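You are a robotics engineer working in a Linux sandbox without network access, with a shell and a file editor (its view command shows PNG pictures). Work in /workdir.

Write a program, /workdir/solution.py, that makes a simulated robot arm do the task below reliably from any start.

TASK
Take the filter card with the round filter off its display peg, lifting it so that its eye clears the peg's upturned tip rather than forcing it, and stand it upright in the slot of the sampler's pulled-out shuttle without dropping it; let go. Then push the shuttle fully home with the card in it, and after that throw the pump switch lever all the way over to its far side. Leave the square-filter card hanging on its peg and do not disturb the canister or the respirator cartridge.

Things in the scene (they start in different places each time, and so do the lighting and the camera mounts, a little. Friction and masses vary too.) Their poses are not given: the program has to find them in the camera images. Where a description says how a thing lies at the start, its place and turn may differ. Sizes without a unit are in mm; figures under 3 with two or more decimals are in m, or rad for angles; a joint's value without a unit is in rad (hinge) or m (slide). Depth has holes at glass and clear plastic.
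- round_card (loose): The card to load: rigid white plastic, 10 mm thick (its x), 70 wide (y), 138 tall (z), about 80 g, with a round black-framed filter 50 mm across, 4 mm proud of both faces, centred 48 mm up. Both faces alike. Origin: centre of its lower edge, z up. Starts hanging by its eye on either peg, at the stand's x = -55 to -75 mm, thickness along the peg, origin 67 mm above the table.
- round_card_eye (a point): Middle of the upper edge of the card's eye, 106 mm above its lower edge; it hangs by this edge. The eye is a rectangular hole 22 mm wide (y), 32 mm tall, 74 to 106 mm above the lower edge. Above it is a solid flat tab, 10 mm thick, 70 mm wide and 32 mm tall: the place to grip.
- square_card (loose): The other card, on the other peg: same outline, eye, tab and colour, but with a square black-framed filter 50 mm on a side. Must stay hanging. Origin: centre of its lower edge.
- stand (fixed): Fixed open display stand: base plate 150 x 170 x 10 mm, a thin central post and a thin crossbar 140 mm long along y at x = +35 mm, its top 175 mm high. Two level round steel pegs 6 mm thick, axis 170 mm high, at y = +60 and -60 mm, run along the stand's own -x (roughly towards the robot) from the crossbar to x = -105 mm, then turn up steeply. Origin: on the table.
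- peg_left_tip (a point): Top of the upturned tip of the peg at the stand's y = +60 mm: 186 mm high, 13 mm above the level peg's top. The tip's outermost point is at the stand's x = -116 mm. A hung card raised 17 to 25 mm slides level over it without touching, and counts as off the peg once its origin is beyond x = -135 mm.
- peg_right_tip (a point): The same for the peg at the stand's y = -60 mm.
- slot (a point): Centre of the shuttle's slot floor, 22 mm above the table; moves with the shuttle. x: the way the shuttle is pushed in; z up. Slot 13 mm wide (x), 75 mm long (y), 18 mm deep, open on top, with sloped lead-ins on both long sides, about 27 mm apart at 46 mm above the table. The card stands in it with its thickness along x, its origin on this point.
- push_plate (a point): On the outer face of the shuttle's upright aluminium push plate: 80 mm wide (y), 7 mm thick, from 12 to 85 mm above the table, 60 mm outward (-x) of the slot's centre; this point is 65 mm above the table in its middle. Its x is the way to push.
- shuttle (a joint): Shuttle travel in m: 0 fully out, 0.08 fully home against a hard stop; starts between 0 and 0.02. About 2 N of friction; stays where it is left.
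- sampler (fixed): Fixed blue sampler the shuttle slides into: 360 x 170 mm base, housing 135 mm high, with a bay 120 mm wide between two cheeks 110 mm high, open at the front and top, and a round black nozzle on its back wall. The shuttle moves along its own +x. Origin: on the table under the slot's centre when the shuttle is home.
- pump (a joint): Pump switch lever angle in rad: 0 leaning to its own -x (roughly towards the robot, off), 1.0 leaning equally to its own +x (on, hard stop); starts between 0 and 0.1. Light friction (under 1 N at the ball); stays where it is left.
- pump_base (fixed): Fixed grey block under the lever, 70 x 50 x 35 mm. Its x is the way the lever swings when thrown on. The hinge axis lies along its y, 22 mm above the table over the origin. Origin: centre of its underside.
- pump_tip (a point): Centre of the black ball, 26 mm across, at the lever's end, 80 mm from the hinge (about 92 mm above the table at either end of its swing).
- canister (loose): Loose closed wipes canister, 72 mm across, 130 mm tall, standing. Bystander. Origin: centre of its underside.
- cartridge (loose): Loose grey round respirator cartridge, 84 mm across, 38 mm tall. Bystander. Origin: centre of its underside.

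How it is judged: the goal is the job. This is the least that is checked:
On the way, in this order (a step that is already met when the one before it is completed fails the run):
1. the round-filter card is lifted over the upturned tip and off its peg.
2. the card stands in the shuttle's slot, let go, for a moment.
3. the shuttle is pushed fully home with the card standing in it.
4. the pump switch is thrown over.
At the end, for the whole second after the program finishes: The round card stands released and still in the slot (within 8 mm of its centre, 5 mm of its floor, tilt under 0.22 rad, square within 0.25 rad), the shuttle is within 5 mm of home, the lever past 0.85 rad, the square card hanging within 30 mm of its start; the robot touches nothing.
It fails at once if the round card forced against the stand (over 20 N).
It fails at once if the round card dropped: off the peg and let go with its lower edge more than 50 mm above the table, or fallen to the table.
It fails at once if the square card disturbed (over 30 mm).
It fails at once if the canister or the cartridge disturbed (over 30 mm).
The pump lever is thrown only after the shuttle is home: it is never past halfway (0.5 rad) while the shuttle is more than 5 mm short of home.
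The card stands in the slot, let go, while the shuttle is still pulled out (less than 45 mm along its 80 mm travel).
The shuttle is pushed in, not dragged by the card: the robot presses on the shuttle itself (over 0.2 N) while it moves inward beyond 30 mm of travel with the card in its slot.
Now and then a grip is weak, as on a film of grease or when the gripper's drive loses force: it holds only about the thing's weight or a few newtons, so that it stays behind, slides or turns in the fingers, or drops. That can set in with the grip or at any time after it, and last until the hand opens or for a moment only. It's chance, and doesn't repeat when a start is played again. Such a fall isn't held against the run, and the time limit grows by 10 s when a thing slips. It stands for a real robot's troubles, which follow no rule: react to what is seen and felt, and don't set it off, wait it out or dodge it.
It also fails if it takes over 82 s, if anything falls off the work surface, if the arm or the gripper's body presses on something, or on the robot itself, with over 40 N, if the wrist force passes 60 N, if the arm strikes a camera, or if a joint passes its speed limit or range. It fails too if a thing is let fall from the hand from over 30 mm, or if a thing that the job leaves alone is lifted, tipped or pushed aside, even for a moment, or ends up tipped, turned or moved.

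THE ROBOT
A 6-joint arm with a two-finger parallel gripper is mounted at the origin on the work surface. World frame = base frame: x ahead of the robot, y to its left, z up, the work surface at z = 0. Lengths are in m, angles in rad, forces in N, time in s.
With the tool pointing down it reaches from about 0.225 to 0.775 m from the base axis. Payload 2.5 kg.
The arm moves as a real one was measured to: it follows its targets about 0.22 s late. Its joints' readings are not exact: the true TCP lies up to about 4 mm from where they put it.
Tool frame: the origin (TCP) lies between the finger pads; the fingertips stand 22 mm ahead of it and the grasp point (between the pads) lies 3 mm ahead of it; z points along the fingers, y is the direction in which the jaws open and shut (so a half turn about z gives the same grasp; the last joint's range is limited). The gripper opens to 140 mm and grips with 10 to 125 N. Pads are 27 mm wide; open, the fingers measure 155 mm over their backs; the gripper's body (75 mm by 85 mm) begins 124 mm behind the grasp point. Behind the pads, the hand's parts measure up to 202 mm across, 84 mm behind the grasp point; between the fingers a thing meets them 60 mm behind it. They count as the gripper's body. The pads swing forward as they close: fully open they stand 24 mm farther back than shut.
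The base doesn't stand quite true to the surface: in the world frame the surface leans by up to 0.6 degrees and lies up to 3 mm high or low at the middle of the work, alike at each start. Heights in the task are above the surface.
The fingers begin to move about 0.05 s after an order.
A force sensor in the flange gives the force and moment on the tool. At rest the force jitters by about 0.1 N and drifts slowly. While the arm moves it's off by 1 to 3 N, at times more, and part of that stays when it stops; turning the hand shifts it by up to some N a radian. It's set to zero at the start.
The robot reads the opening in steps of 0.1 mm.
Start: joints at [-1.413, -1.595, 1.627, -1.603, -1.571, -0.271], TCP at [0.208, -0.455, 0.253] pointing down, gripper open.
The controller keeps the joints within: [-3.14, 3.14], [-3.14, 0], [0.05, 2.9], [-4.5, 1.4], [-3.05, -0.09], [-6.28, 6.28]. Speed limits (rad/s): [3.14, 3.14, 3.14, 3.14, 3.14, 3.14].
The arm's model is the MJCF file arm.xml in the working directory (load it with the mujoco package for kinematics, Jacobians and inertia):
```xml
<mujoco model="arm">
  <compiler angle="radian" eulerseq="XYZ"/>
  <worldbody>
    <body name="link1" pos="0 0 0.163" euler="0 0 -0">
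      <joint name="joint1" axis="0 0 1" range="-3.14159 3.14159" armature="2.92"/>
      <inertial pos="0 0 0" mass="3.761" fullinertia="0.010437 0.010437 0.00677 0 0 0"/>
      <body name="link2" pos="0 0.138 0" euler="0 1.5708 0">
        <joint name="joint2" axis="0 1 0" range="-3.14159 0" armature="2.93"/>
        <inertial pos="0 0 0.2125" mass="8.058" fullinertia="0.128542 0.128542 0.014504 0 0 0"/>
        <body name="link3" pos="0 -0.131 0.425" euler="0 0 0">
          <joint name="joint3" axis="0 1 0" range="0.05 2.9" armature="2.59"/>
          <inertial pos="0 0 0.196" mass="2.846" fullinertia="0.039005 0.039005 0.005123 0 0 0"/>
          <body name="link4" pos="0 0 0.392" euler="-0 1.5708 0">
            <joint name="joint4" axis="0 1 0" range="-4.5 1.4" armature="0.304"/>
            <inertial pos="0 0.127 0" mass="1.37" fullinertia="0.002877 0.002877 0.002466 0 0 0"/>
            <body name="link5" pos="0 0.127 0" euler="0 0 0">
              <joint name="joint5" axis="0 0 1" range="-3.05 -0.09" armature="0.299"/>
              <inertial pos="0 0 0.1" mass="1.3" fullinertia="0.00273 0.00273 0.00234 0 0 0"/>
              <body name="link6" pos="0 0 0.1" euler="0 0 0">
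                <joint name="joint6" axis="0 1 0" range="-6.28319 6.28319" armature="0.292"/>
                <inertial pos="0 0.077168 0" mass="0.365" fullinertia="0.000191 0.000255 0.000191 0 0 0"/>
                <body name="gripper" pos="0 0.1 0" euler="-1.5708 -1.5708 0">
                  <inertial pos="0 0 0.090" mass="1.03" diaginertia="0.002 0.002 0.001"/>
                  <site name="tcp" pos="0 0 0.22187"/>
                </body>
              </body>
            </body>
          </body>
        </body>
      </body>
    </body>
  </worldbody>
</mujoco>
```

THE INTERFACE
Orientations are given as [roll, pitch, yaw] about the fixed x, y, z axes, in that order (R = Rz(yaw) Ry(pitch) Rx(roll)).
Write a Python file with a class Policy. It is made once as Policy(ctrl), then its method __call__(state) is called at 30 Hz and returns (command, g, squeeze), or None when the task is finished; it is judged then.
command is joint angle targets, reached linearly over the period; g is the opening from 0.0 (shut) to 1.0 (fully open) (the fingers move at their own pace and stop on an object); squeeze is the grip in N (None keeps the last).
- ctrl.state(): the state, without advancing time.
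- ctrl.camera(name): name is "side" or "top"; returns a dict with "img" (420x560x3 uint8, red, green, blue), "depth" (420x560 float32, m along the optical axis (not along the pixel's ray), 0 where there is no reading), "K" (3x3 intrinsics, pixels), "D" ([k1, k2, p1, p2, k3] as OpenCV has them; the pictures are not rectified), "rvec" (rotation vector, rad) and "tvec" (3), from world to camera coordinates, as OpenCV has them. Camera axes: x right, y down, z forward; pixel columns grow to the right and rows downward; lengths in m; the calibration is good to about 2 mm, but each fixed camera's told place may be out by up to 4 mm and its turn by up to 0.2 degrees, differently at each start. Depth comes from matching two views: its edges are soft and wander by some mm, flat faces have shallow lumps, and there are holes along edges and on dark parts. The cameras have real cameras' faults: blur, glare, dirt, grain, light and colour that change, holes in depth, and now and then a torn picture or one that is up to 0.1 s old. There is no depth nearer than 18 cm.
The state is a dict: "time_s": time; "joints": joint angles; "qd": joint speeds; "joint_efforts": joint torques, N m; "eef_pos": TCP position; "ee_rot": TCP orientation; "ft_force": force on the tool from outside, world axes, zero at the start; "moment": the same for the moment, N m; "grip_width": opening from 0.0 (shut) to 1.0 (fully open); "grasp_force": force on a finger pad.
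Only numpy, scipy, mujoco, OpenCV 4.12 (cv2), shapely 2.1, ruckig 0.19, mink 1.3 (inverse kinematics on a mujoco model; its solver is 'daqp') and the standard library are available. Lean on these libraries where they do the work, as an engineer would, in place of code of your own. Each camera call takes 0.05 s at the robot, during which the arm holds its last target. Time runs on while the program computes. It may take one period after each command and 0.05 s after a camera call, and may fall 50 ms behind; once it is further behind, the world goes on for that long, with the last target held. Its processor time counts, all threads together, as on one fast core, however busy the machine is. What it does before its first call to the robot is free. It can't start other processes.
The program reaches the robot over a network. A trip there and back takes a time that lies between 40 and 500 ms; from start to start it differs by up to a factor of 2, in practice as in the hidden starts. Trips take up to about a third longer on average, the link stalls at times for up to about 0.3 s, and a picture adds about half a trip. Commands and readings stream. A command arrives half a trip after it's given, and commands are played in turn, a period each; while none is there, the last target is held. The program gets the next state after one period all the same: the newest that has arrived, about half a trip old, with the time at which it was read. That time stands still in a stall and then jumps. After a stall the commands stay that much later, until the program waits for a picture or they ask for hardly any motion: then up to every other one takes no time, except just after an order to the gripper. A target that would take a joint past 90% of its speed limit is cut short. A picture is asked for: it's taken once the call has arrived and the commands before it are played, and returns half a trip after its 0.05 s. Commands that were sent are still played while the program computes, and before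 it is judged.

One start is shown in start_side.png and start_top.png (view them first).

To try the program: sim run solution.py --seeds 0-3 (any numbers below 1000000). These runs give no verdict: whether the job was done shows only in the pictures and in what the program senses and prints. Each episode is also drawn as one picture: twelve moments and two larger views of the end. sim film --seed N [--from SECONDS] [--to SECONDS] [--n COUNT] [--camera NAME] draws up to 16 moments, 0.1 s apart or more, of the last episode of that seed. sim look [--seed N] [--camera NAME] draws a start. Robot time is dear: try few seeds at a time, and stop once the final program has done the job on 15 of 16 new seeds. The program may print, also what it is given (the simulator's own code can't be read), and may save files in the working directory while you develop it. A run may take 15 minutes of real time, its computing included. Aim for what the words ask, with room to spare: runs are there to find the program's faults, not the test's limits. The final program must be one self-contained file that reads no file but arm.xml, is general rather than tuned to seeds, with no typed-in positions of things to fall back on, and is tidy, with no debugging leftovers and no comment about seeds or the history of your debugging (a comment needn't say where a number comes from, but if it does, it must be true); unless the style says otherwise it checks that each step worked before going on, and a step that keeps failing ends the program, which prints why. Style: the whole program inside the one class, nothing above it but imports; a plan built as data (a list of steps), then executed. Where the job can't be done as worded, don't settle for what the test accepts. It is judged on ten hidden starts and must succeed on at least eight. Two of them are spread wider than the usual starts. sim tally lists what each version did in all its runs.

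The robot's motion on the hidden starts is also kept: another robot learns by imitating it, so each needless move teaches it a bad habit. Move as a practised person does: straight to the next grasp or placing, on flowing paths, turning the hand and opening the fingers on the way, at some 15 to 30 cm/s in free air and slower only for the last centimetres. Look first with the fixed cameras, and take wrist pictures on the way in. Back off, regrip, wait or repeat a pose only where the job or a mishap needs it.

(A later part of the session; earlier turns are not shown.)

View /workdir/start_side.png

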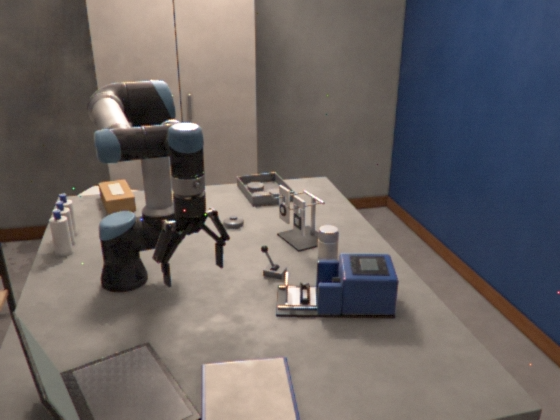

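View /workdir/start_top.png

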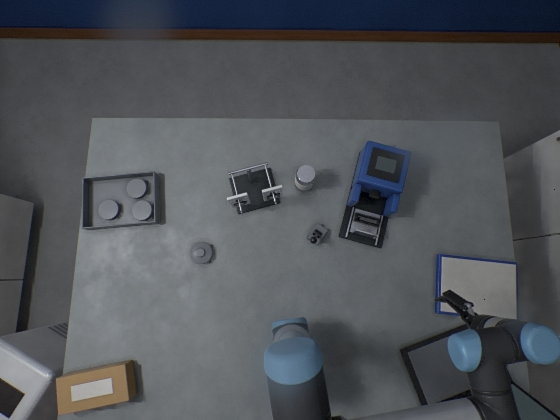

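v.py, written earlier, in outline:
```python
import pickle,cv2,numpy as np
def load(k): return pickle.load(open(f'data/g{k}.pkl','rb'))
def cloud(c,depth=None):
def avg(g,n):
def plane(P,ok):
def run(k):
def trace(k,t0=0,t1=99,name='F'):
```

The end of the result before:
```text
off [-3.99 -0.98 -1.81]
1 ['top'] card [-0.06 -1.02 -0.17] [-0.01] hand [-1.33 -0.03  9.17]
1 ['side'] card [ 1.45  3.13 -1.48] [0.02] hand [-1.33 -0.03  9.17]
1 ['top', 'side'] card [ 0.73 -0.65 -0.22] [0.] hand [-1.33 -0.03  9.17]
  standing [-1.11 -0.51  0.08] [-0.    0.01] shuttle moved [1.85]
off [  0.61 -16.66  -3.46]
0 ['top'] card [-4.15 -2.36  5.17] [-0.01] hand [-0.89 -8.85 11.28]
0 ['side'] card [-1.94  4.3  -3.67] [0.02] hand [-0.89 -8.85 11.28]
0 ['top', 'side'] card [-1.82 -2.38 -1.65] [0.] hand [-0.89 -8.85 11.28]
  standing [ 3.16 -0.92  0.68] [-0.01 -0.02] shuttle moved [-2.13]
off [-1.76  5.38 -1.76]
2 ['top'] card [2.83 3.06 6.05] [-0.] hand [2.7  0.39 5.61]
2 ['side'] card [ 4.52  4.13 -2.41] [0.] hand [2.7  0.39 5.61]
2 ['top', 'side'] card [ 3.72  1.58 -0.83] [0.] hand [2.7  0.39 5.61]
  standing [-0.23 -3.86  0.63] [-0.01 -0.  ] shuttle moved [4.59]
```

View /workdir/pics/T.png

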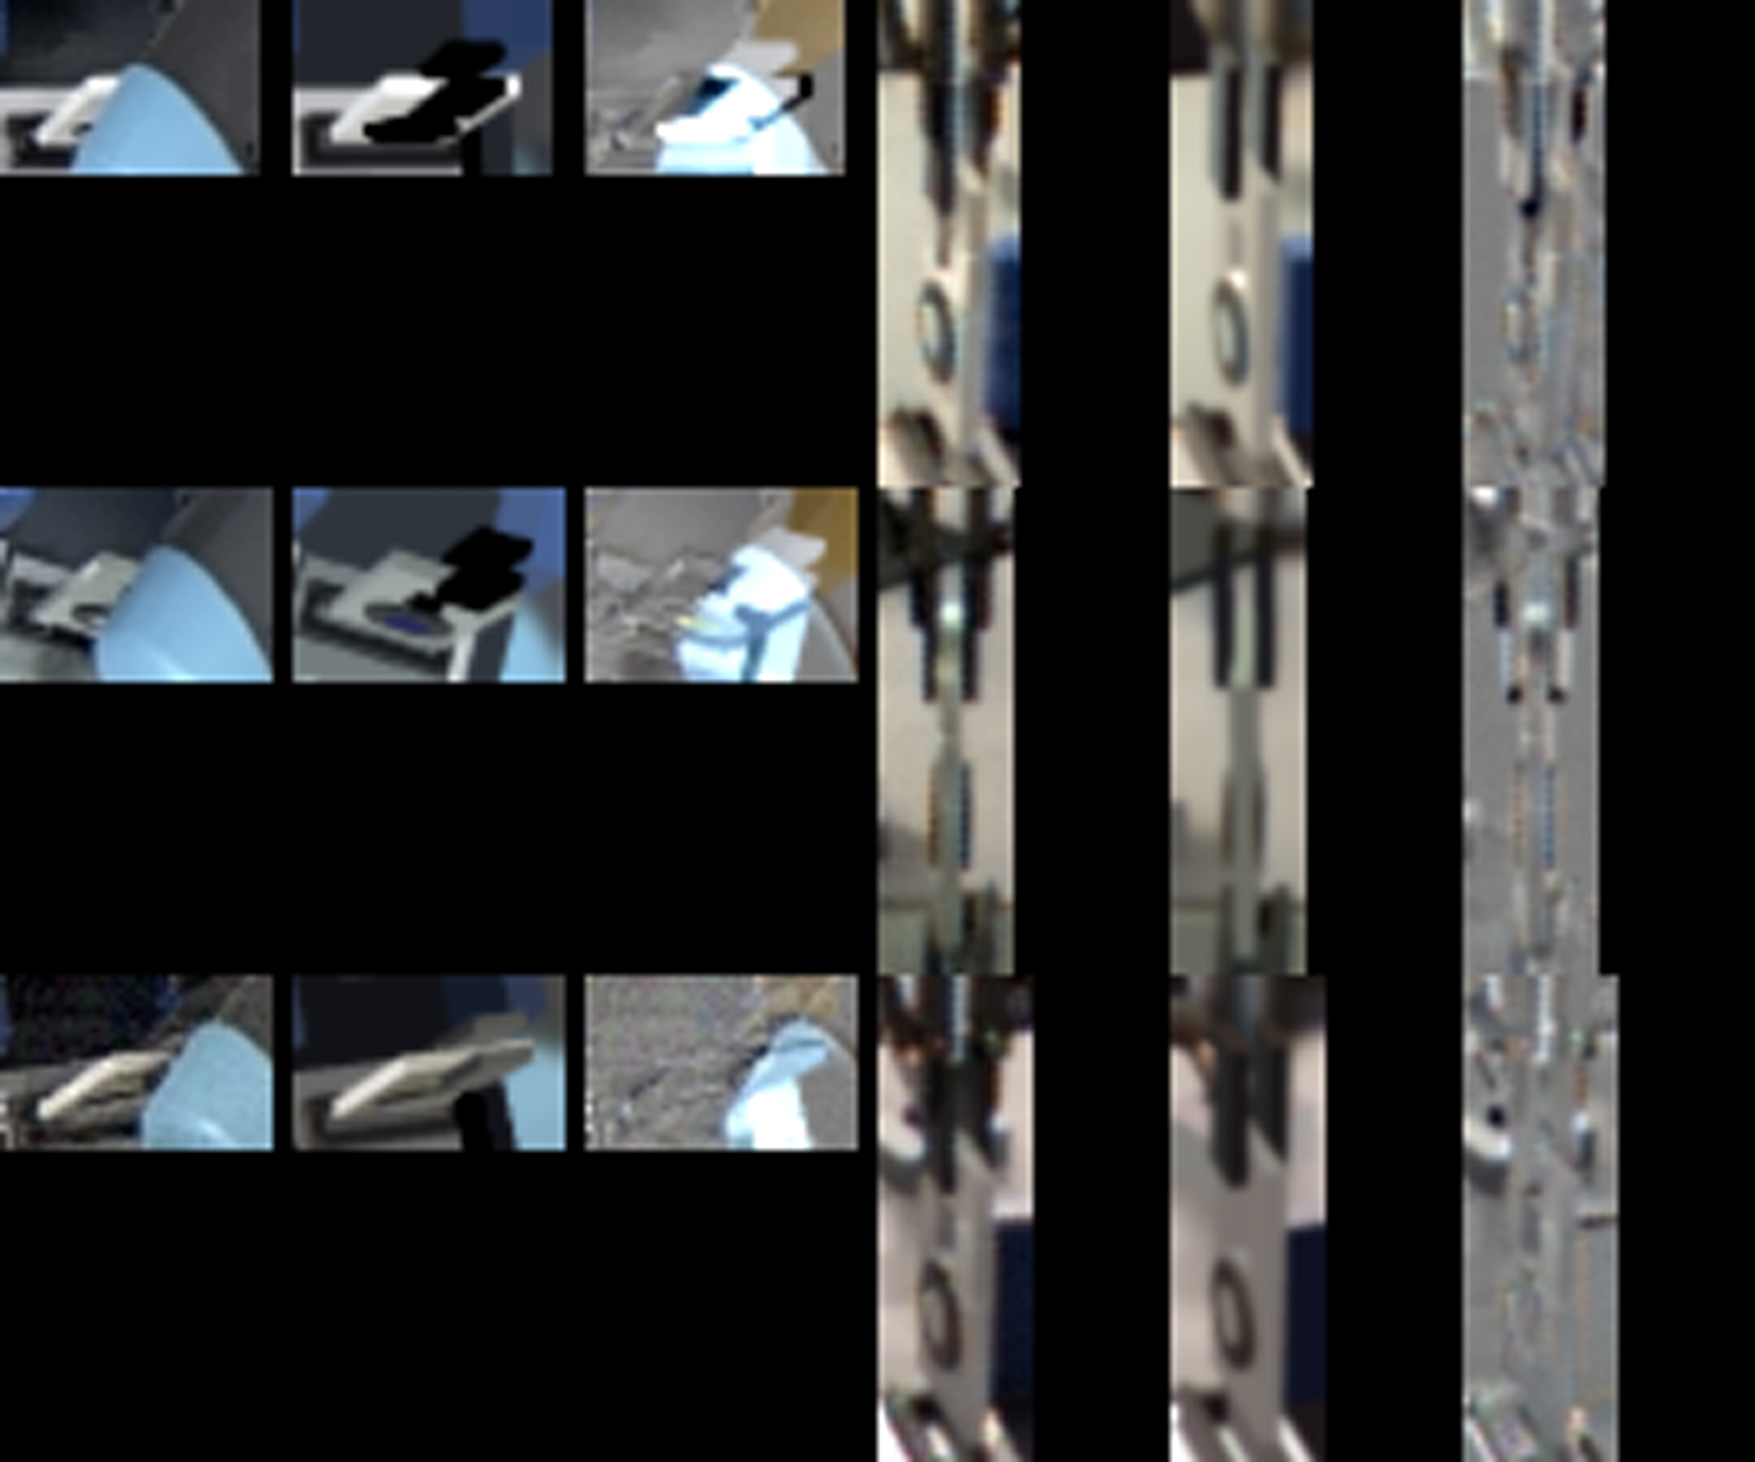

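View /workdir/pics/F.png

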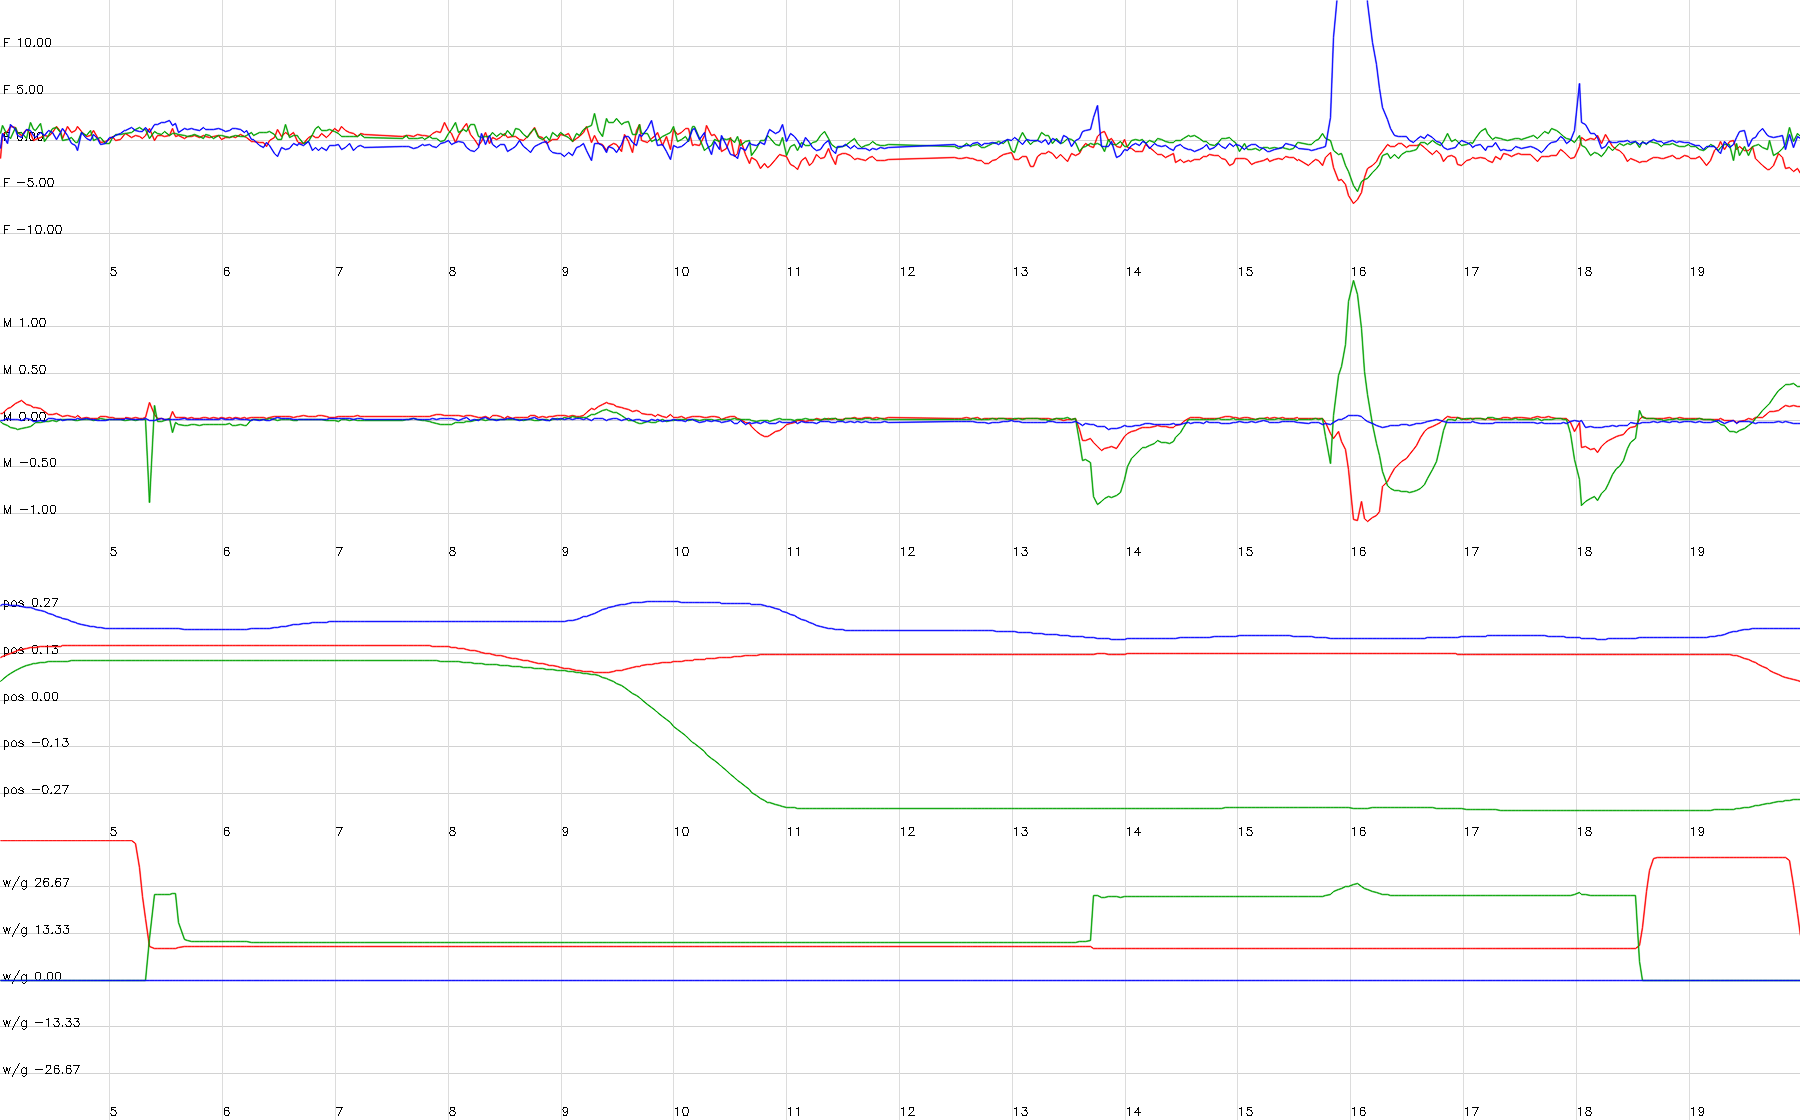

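```bash
cd /workdir; cat > t6.py <<'E'
from v import *;import sys
from scipy.spatial.transform import Rotation as Ro
np.set_printoptions(precision=2,suppress=True,linewidth=200)
def dump(k,t0,t1):
    r=run(k);print('run',k);z=None
    for s,c in zip(r['st'],r['cmd']):
        if t0<=s['time_s']<=t1:
            if z is None:z=s
            R=Ro.from_euler('z',-c[1][3]);F=R.apply(s['ft_force']-z['ft_force']);M=R.apply(s['moment']-z['moment'])
            h=Ro.from_rotvec(c[5]).inv().apply(s['eef_pos']-c[4])+Ro.from_euler('xyz',s['ee_rot']).apply([0,0,.022])
            print(round(s['time_s'],2),R.apply(h)*1e3,'goal',R.apply(c[1][:3])*1e3,'F',F,'M',M,'yc',round((M[0]-.359*F[1])/max(F[2],1)*1e3),round(s['grip_width']*140,1))
if __name__=='__main__':
  for a in eval(sys.argv[1]):dump(*a)
E
python t6.py "[(1,15.8,16.3),(2,13.75,14.2),(2,15.35,15.75),(2,17.95,18.3),(0,15.65,16.1),(2,24.1,24.6)]"
```

```text
run 1
15.82 [ 553.73 -254.28  142.79] goal [ 553.7  -254.21  133.  ] F [0. 0. 0.] M [0. 0. 0.] yc 0 9.0
15.85 [ 553.74 -254.28  141.95] goal [ 553.7  -254.21  133.  ] F [-0.53 -0.03  0.43] M [-0.    0.02  0.  ] yc 9 9.0
15.88 [ 553.74 -254.27  141.11] goal [ 553.7  -254.21  133.  ] F [0.22 0.48 0.19] M [ 0.01  0.   -0.  ] yc -161 9.0
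15.92 [ 553.74 -254.27  140.26] goal [ 553.7  -254.21  133.  ] F [ 0.38  0.79 -0.28] M [ 0.03 -0.01  0.  ] yc -251 9.0
15.94 [ 553.73 -254.28  139.64] goal [ 553.7  -254.21  133.  ] F [ 0.49  1.   -0.04] M [ 0.04 -0.02  0.01] yc -320 9.0
15.98 [ 553.81 -254.27  138.69] goal [ 553.74 -254.18  138.69] F [-0.39  4.01 16.56] M [ 1.02  0.48 -0.04] yc -25 9.0
16.01 [ 554.07 -254.39  138.61] goal [ 553.74 -254.18  138.69] F [-1.5   3.43 19.45] M [ 0.84  0.73 -0.03] yc -20 9.0
16.04 [ 554.33 -254.59  138.45] goal [ 553.74 -254.18  138.69] F [-1.82  3.21 25.19] M [ 1.07  1.08 -0.05] yc -3 9.0
16.07 [ 554.62 -254.69  138.35] goal [ 553.74 -254.18  138.69] F [-1.83  5.35 30.6 ] M [ 1.61  0.99 -0.04] yc -10 9.0
16.12 [ 555.01 -254.72  138.23] goal [ 553.74 -254.18  138.69] F [-2.16  6.85 36.39] M [ 2.08  0.97 -0.04] yc -10 9.0
16.15 [ 555.26 -254.74  138.18] goal [ 553.74 -254.18  138.69] F [-2.11  7.34 39.  ] M [ 2.34  0.94 -0.04] yc -8 9.0
16.18 [ 555.36 -254.72  138.25] goal [ 553.74 -254.18  138.69] F [-1.79  6.89 35.73] M [ 2.16  0.78 -0.05] yc -9 9.0
16.21 [ 555.24 -254.63  138.37] goal [ 553.74 -254.18  138.69] F [-1.2   5.03 27.39] M [ 1.64  0.46 -0.04] yc -6 9.0
16.24 [ 555.08 -254.57  138.48] goal [ 553.74 -254.18  138.69] F [ 0.08  3.72 20.85] M [ 1.1  -0.04 -0.01] yc -11 9.0
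16.27 [ 554.92 -254.55  138.56] goal [ 553.74 -254.18  138.69] F [ 0.79  2.21 15.73] M [ 0.6  -0.35  0.  ] yc -13 9.0
run 2
13.76 [ 502.36 -372.61  165.99] goal [ 502.26 -372.51  154.  ] F [0. 0. 0.] M [0. 0. 0.] yc 0 8.7
13.79 [ 502.37 -372.6   165.17] goal [ 502.26 -372.51  153.16] F [ 0.02 -0.22  0.45] M [0.01 0.01 0.  ] yc 85 8.7
13.82 [ 502.36 -372.61  164.34] goal [ 502.26 -372.51  152.32] F [ 0.08 -0.63  0.54] M [0.02 0.   0.01] yc 244 8.7
13.86 [ 502.36 -372.6   163.51] goal [ 502.26 -372.51  151.48] F [-0.06 -0.44  0.49] M [0.01 0.01 0.01] yc 171 8.7
13.89 [ 502.36 -372.61  162.69] goal [ 502.26 -372.51  150.64] F [-0.52  0.41  1.14] M [0.   0.01 0.  ] yc -127 8.7
13.93 [ 502.34 -372.61  161.86] goal [ 502.26 -372.51  149.8 ] F [-0.72  0.61  2.02] M [ 0.01  0.38 -0.02] yc -105 8.7
13.96 [ 502.26 -372.68  161.09] goal [ 502.26 -372.51  148.96] F [-2.38  1.32  3.89] M [ 0.02  0.85 -0.06] yc -117 8.7
13.99 [ 502.17 -372.75  160.34] goal [ 502.04 -372.63  160.34] F [-3.45  0.91  4.45] M [-0.02  1.11 -0.07] yc -79 8.7
14.02 [ 502.16 -372.79  159.77] goal [ 502.04 -372.63  160.34] F [-4.05  0.89  8.75] M [ 0.33  1.13 -0.06] yc 1 8.7
14.06 [ 502.44 -372.93  159.21] goal [ 502.04 -372.63  160.34] F [-2.64  2.53 17.88] M [ 0.74  0.95 -0.1 ] yc -10 8.7
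14.09 [ 502.53 -373.17  158.67] goal [ 502.04 -372.63  160.34] F [-2.03 -1.76 15.7 ] M [-0.38  0.94 -0.18] yc 16 8.7
14.13 [ 502.41 -373.14  157.73] goal [ 502.04 -372.63  160.34] F [-1.1  -0.69  1.13] M [-0.72  0.62 -0.06] yc -417 8.7
14.16 [ 502.18 -372.98  157.15] goal [ 502.04 -372.63  160.34] F [ 0.06 -2.18  0.92] M [-1.02  0.39 -0.02] yc -233 8.7
14.19 [ 502.07 -372.94  157.15] goal [ 502.04 -372.63  160.34] F [-0.33 -2.05  0.2 ] M [-0.99  0.27 -0.01] yc -257 8.7
run 2
15.36 [ 502.36 -368.66  160.75] goal [ 502.26 -368.51  152.76] F [0. 0. 0.] M [0. 0. 0.] yc 0 8.7
15.39 [ 502.37 -368.65  160.63] goal [ 502.26 -368.51  151.94] F [ 0.28 -0.35  0.3 ] M [0.01 0.01 0.  ] yc 133 8.7
15.42 [ 502.37 -368.64  160.48] goal [ 502.26 -368.51  151.12] F [ 0.67 -0.33  0.35] M [ 0.    0.04 -0.  ] yc 121 8.7
15.46 [ 502.35 -368.65  160.15] goal [ 502.26 -368.51  150.29] F [-0.19 -0.19  1.21] M [-0.    0.19 -0.01] yc 53 8.7
15.49 [ 502.34 -368.67  159.81] goal [ 502.21 -368.55  159.81] F [-0.56  0.52  4.29] M [ 0.12  0.34 -0.04] yc -15 8.7
15.53 [ 502.39 -368.72  159.5 ] goal [ 502.21 -368.55  159.81] F [-0.8  -0.72  1.88] M [-0.12  0.39 -0.03] yc 75 8.7
15.55 [ 502.4  -368.86  159.21] goal [ 502.21 -368.55  159.81] F [-1.3  -1.36 10.47] M [-0.29  0.61 -0.11] yc 18 8.7
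15.59 [ 502.54 -369.17  158.98] goal [ 502.21 -368.55  159.81] F [-1.87 -1.12 16.05] M [ 0.    0.86 -0.13] yc 25 8.7
15.62 [ 502.66 -369.38  158.82] goal [ 502.21 -368.55  159.81] F [-1.79 -1.73 19.18] M [-0.1   0.92 -0.14] yc 27 8.7
15.65 [ 502.69 -369.46  158.83] goal [ 502.21 -368.55  159.81] F [-1.63 -1.31 16.99] M [-0.03  0.88 -0.13] yc 26 8.7
15.69 [ 502.6  -369.35  158.97] goal [ 502.21 -368.55  159.81] F [-1.15 -1.25 12.29] M [ 0.01  0.71 -0.13] yc 38 8.7
15.72 [ 502.53 -369.24  159.1 ] goal [ 502.21 -368.55  159.81] F [-1.   -1.55  8.99] M [ 0.01  0.6  -0.11] yc 63 8.7
run 2
17.96 [ 502.22 -376.63  145.22] goal [ 502.26 -376.51  133.  ] F [0. 0. 0.] M [0. 0. 0.] yc 0 8.7
17.99 [ 502.22 -376.63  144.39] goal [ 502.26 -376.51  133.  ] F [0.1  0.12 0.31] M [0. 0. 0.] yc -37 8.7
18.02 [ 502.22 -376.62  143.57] goal [ 502.26 -376.51  133.  ] F [ 0.28 -0.64  0.55] M [0.02 0.02 0.02] yc 244 8.7
18.06 [ 502.21 -376.63  142.74] goal [ 502.26 -376.51  133.  ] F [0.28 0.08 0.63] M [0.02 0.03 0.01] yc -11 8.7
18.09 [ 502.22 -376.62  141.93] goal [ 502.09 -376.49  141.93] F [-0.74  4.11 13.36] M [ 1.18  0.36 -0.02] yc -22 8.7
18.12 [ 502.51 -376.73  141.73] goal [ 502.09 -376.49  141.93] F [-1.4   5.78 19.88] M [ 1.7   0.68 -0.05] yc -19 8.7
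18.16 [ 502.83 -376.8   141.59] goal [ 502.09 -376.49  141.93] F [-0.33  7.31 26.67] M [ 2.4   0.55 -0.03] yc -8 8.7
18.18 [ 503.08 -376.84  141.48] goal [ 502.09 -376.49  141.93] F [-0.69  9.14 32.18] M [ 2.91  0.58 -0.03] yc -12 8.7
18.23 [ 503.5 -376.9  141.3] goal [ 502.09 -376.49  141.93] F [-0.65 11.43 41.12] M [ 3.73  0.58 -0.03] yc -9 8.7
18.26 [ 503.83 -376.95  141.18] goal [ 502.09 -376.49  141.93] F [-0.63 13.75 48.  ] M [ 4.35  0.56 -0.04] yc -12 8.7
18.29 [ 504.15 -377.    141.05] goal [ 502.09 -376.49  141.93] F [-0.85 15.04 53.32] M [ 4.84  0.48 -0.01] yc -10 8.7
run 0
15.65 [ 603.24 -105.66  157.19] goal [ 603.17 -105.57  145.35] F [0. 0. 0.] M [0. 0. 0.] yc 0 9.1
15.69 [ 603.22 -105.65  156.34] goal [ 603.17 -105.57  144.53] F [0.15 0.51 0.07] M [-0.    0.01 -0.  ] yc -185 9.1
15.72 [ 603.22 -105.64  155.85] goal [ 603.17 -105.57  143.71] F [0.04 0.53 0.24] M [-0.  0. -0.] yc -191 9.1
15.75 [ 603.22 -105.64  155.25] goal [ 603.17 -105.57  142.88] F [-0.67  0.96  0.3 ] M [-0.01  0.01 -0.02] yc -354 9.1
15.78 [ 603.23 -105.65  154.78] goal [ 603.17 -105.57  142.06] F [0.33 0.8  0.35] M [ 0.02 -0.19 -0.02] yc -271 9.1
15.82 [ 603.41 -105.67  154.1 ] goal [ 603.17 -105.57  141.24] F [0.93 0.78 3.51] M [ 0.01 -0.49 -0.03] yc -78 9.1
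15.85 [ 603.64 -105.86  153.76] goal [ 603.57 -105.77  153.76] F [-0.25 -0.78 12.05] M [-0.22 -0.03 -0.01] yc 5 9.1
15.89 [ 603.9  -106.09  153.44] goal [ 603.57 -105.77  153.76] F [-1.41 -1.69 17.96] M [-0.29  0.4   0.03] yc 18 9.1
15.92 [ 604.06 -106.21  153.24] goal [ 603.57 -105.77  153.76] F [-1.37 -1.52 21.26] M [-0.43  0.46  0.03] yc 6 9.1
15.95 [ 604.28 -106.41  152.97] goal [ 603.57 -105.77  153.76] F [-1.43 -2.88 26.93] M [-0.59  0.64  0.05] yc 17 9.1
15.98 [ 604.47 -106.64  152.68] goal [ 603.57 -105.77  153.76] F [-2.28 -3.92 31.09] M [-0.94  1.01  0.08] yc 15 9.1
16.02 [ 604.7  -106.99  152.27] goal [ 603.57 -105.77  153.76] F [-2.65 -5.69 36.83] M [-1.53  1.05  0.07] yc 14 9.1
16.06 [ 604.83 -107.21  152.16] goal [ 603.57 -105.77  153.76] F [-2.02 -6.07 35.09] M [-1.48  0.89  0.08] yc 20 9.1
16.09 [ 604.74 -107.12  152.35] goal [ 603.57 -105.77  153.76] F [-1.62 -4.88 26.9 ] M [-1.17  0.62  0.06] yc 22 9.1
run 2
24.1 [ 495.55 -372.72   60.11] goal [ 502.78 -372.51   60.  ] F [0. 0. 0.] M [0. 0. 0.] yc 0 -0.0
24.13 [ 496.05 -372.72   60.11] goal [ 503.28 -372.51   60.  ] F [0.31 0.11 0.41] M [ 0.02 -0.01  0.  ] yc -20 -0.0
24.17 [ 496.55 -372.73   60.12] goal [ 503.78 -372.51   60.  ] F [ 0.3   0.5  -0.13] M [ 0.01  0.01 -0.  ] yc -167 -0.0
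24.2 [ 497.04 -372.73   60.11] goal [ 504.28 -372.51   60.  ] F [ 0.17 -0.13  0.24] M [ 0.01  0.   -0.  ] yc 58 -0.0
24.23 [ 497.54 -372.72   60.11] goal [ 504.78 -372.51   60.  ] F [0.08 0.79 1.22] M [0.08 0.21 0.  ] yc -169 -0.0
24.24 [ 497.65 -372.73   60.11] goal [ 505.28 -372.51   60.  ] F [-2.2   1.2   2.16] M [0.18 0.64 0.04] yc -114 -0.0
24.3 [ 498.15 -372.79   60.09] goal [ 494.63 -372.65   62.19] F [-11.47   3.78   9.17] M [1.25 2.65 0.35] yc -11 -0.0
24.32 [ 498.33 -372.81   60.1 ] goal [ 491.24 -372.63   64.32] F [-14.69   5.3   11.78] M [1.64 3.46 0.45] yc -22 -0.0
24.37 [ 498.63 -372.84   60.11] goal [ 487.85 -372.6    66.46] F [-20.1    6.76  15.93] M [2.3  4.82 0.65] yc -8 -0.0
24.4 [ 498.83 -372.86   60.12] goal [ 484.46 -372.58   68.59] F [-24.19   8.02  18.64] M [2.77 5.81 0.79] yc -6 -0.0
24.43 [ 498.98 -372.89   60.12] goal [ 481.06 -372.56   70.73] F [-27.31   9.46  21.25] M [3.12 6.55 0.89] yc -13 -0.0
24.47 [ 499.13 -372.92   60.13] goal [ 477.67 -372.53   72.86] F [-29.87  10.72  23.4 ] M [3.55 7.36 1.01] yc -13 -0.0
24.49 [ 499.01 -372.95   60.16] goal [ 474.28 -372.51   75.  ] F [-27.86  10.32  21.29] M [3.38 6.91 0.97] yc -15 -0.0
24.53 [ 498.74 -372.93   60.2 ] goal [ 472.92 -372.51   81.36] F [-22.36   7.94  16.02] M [2.66 5.53 0.75] yc -12 -0.0
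24.57 [ 498.47 -372.89   60.23] goal [ 471.55 -372.51   87.73] F [-16.26   5.59  10.87] M [1.95 4.25 0.54] yc -6 -0.0
24.6 [ 498.12 -372.82   60.27] goal [ 470.19 -372.51   94.09] F [-9.6   3.27  4.06] M [1.09 2.82 0.29] yc -21 -0.0
```

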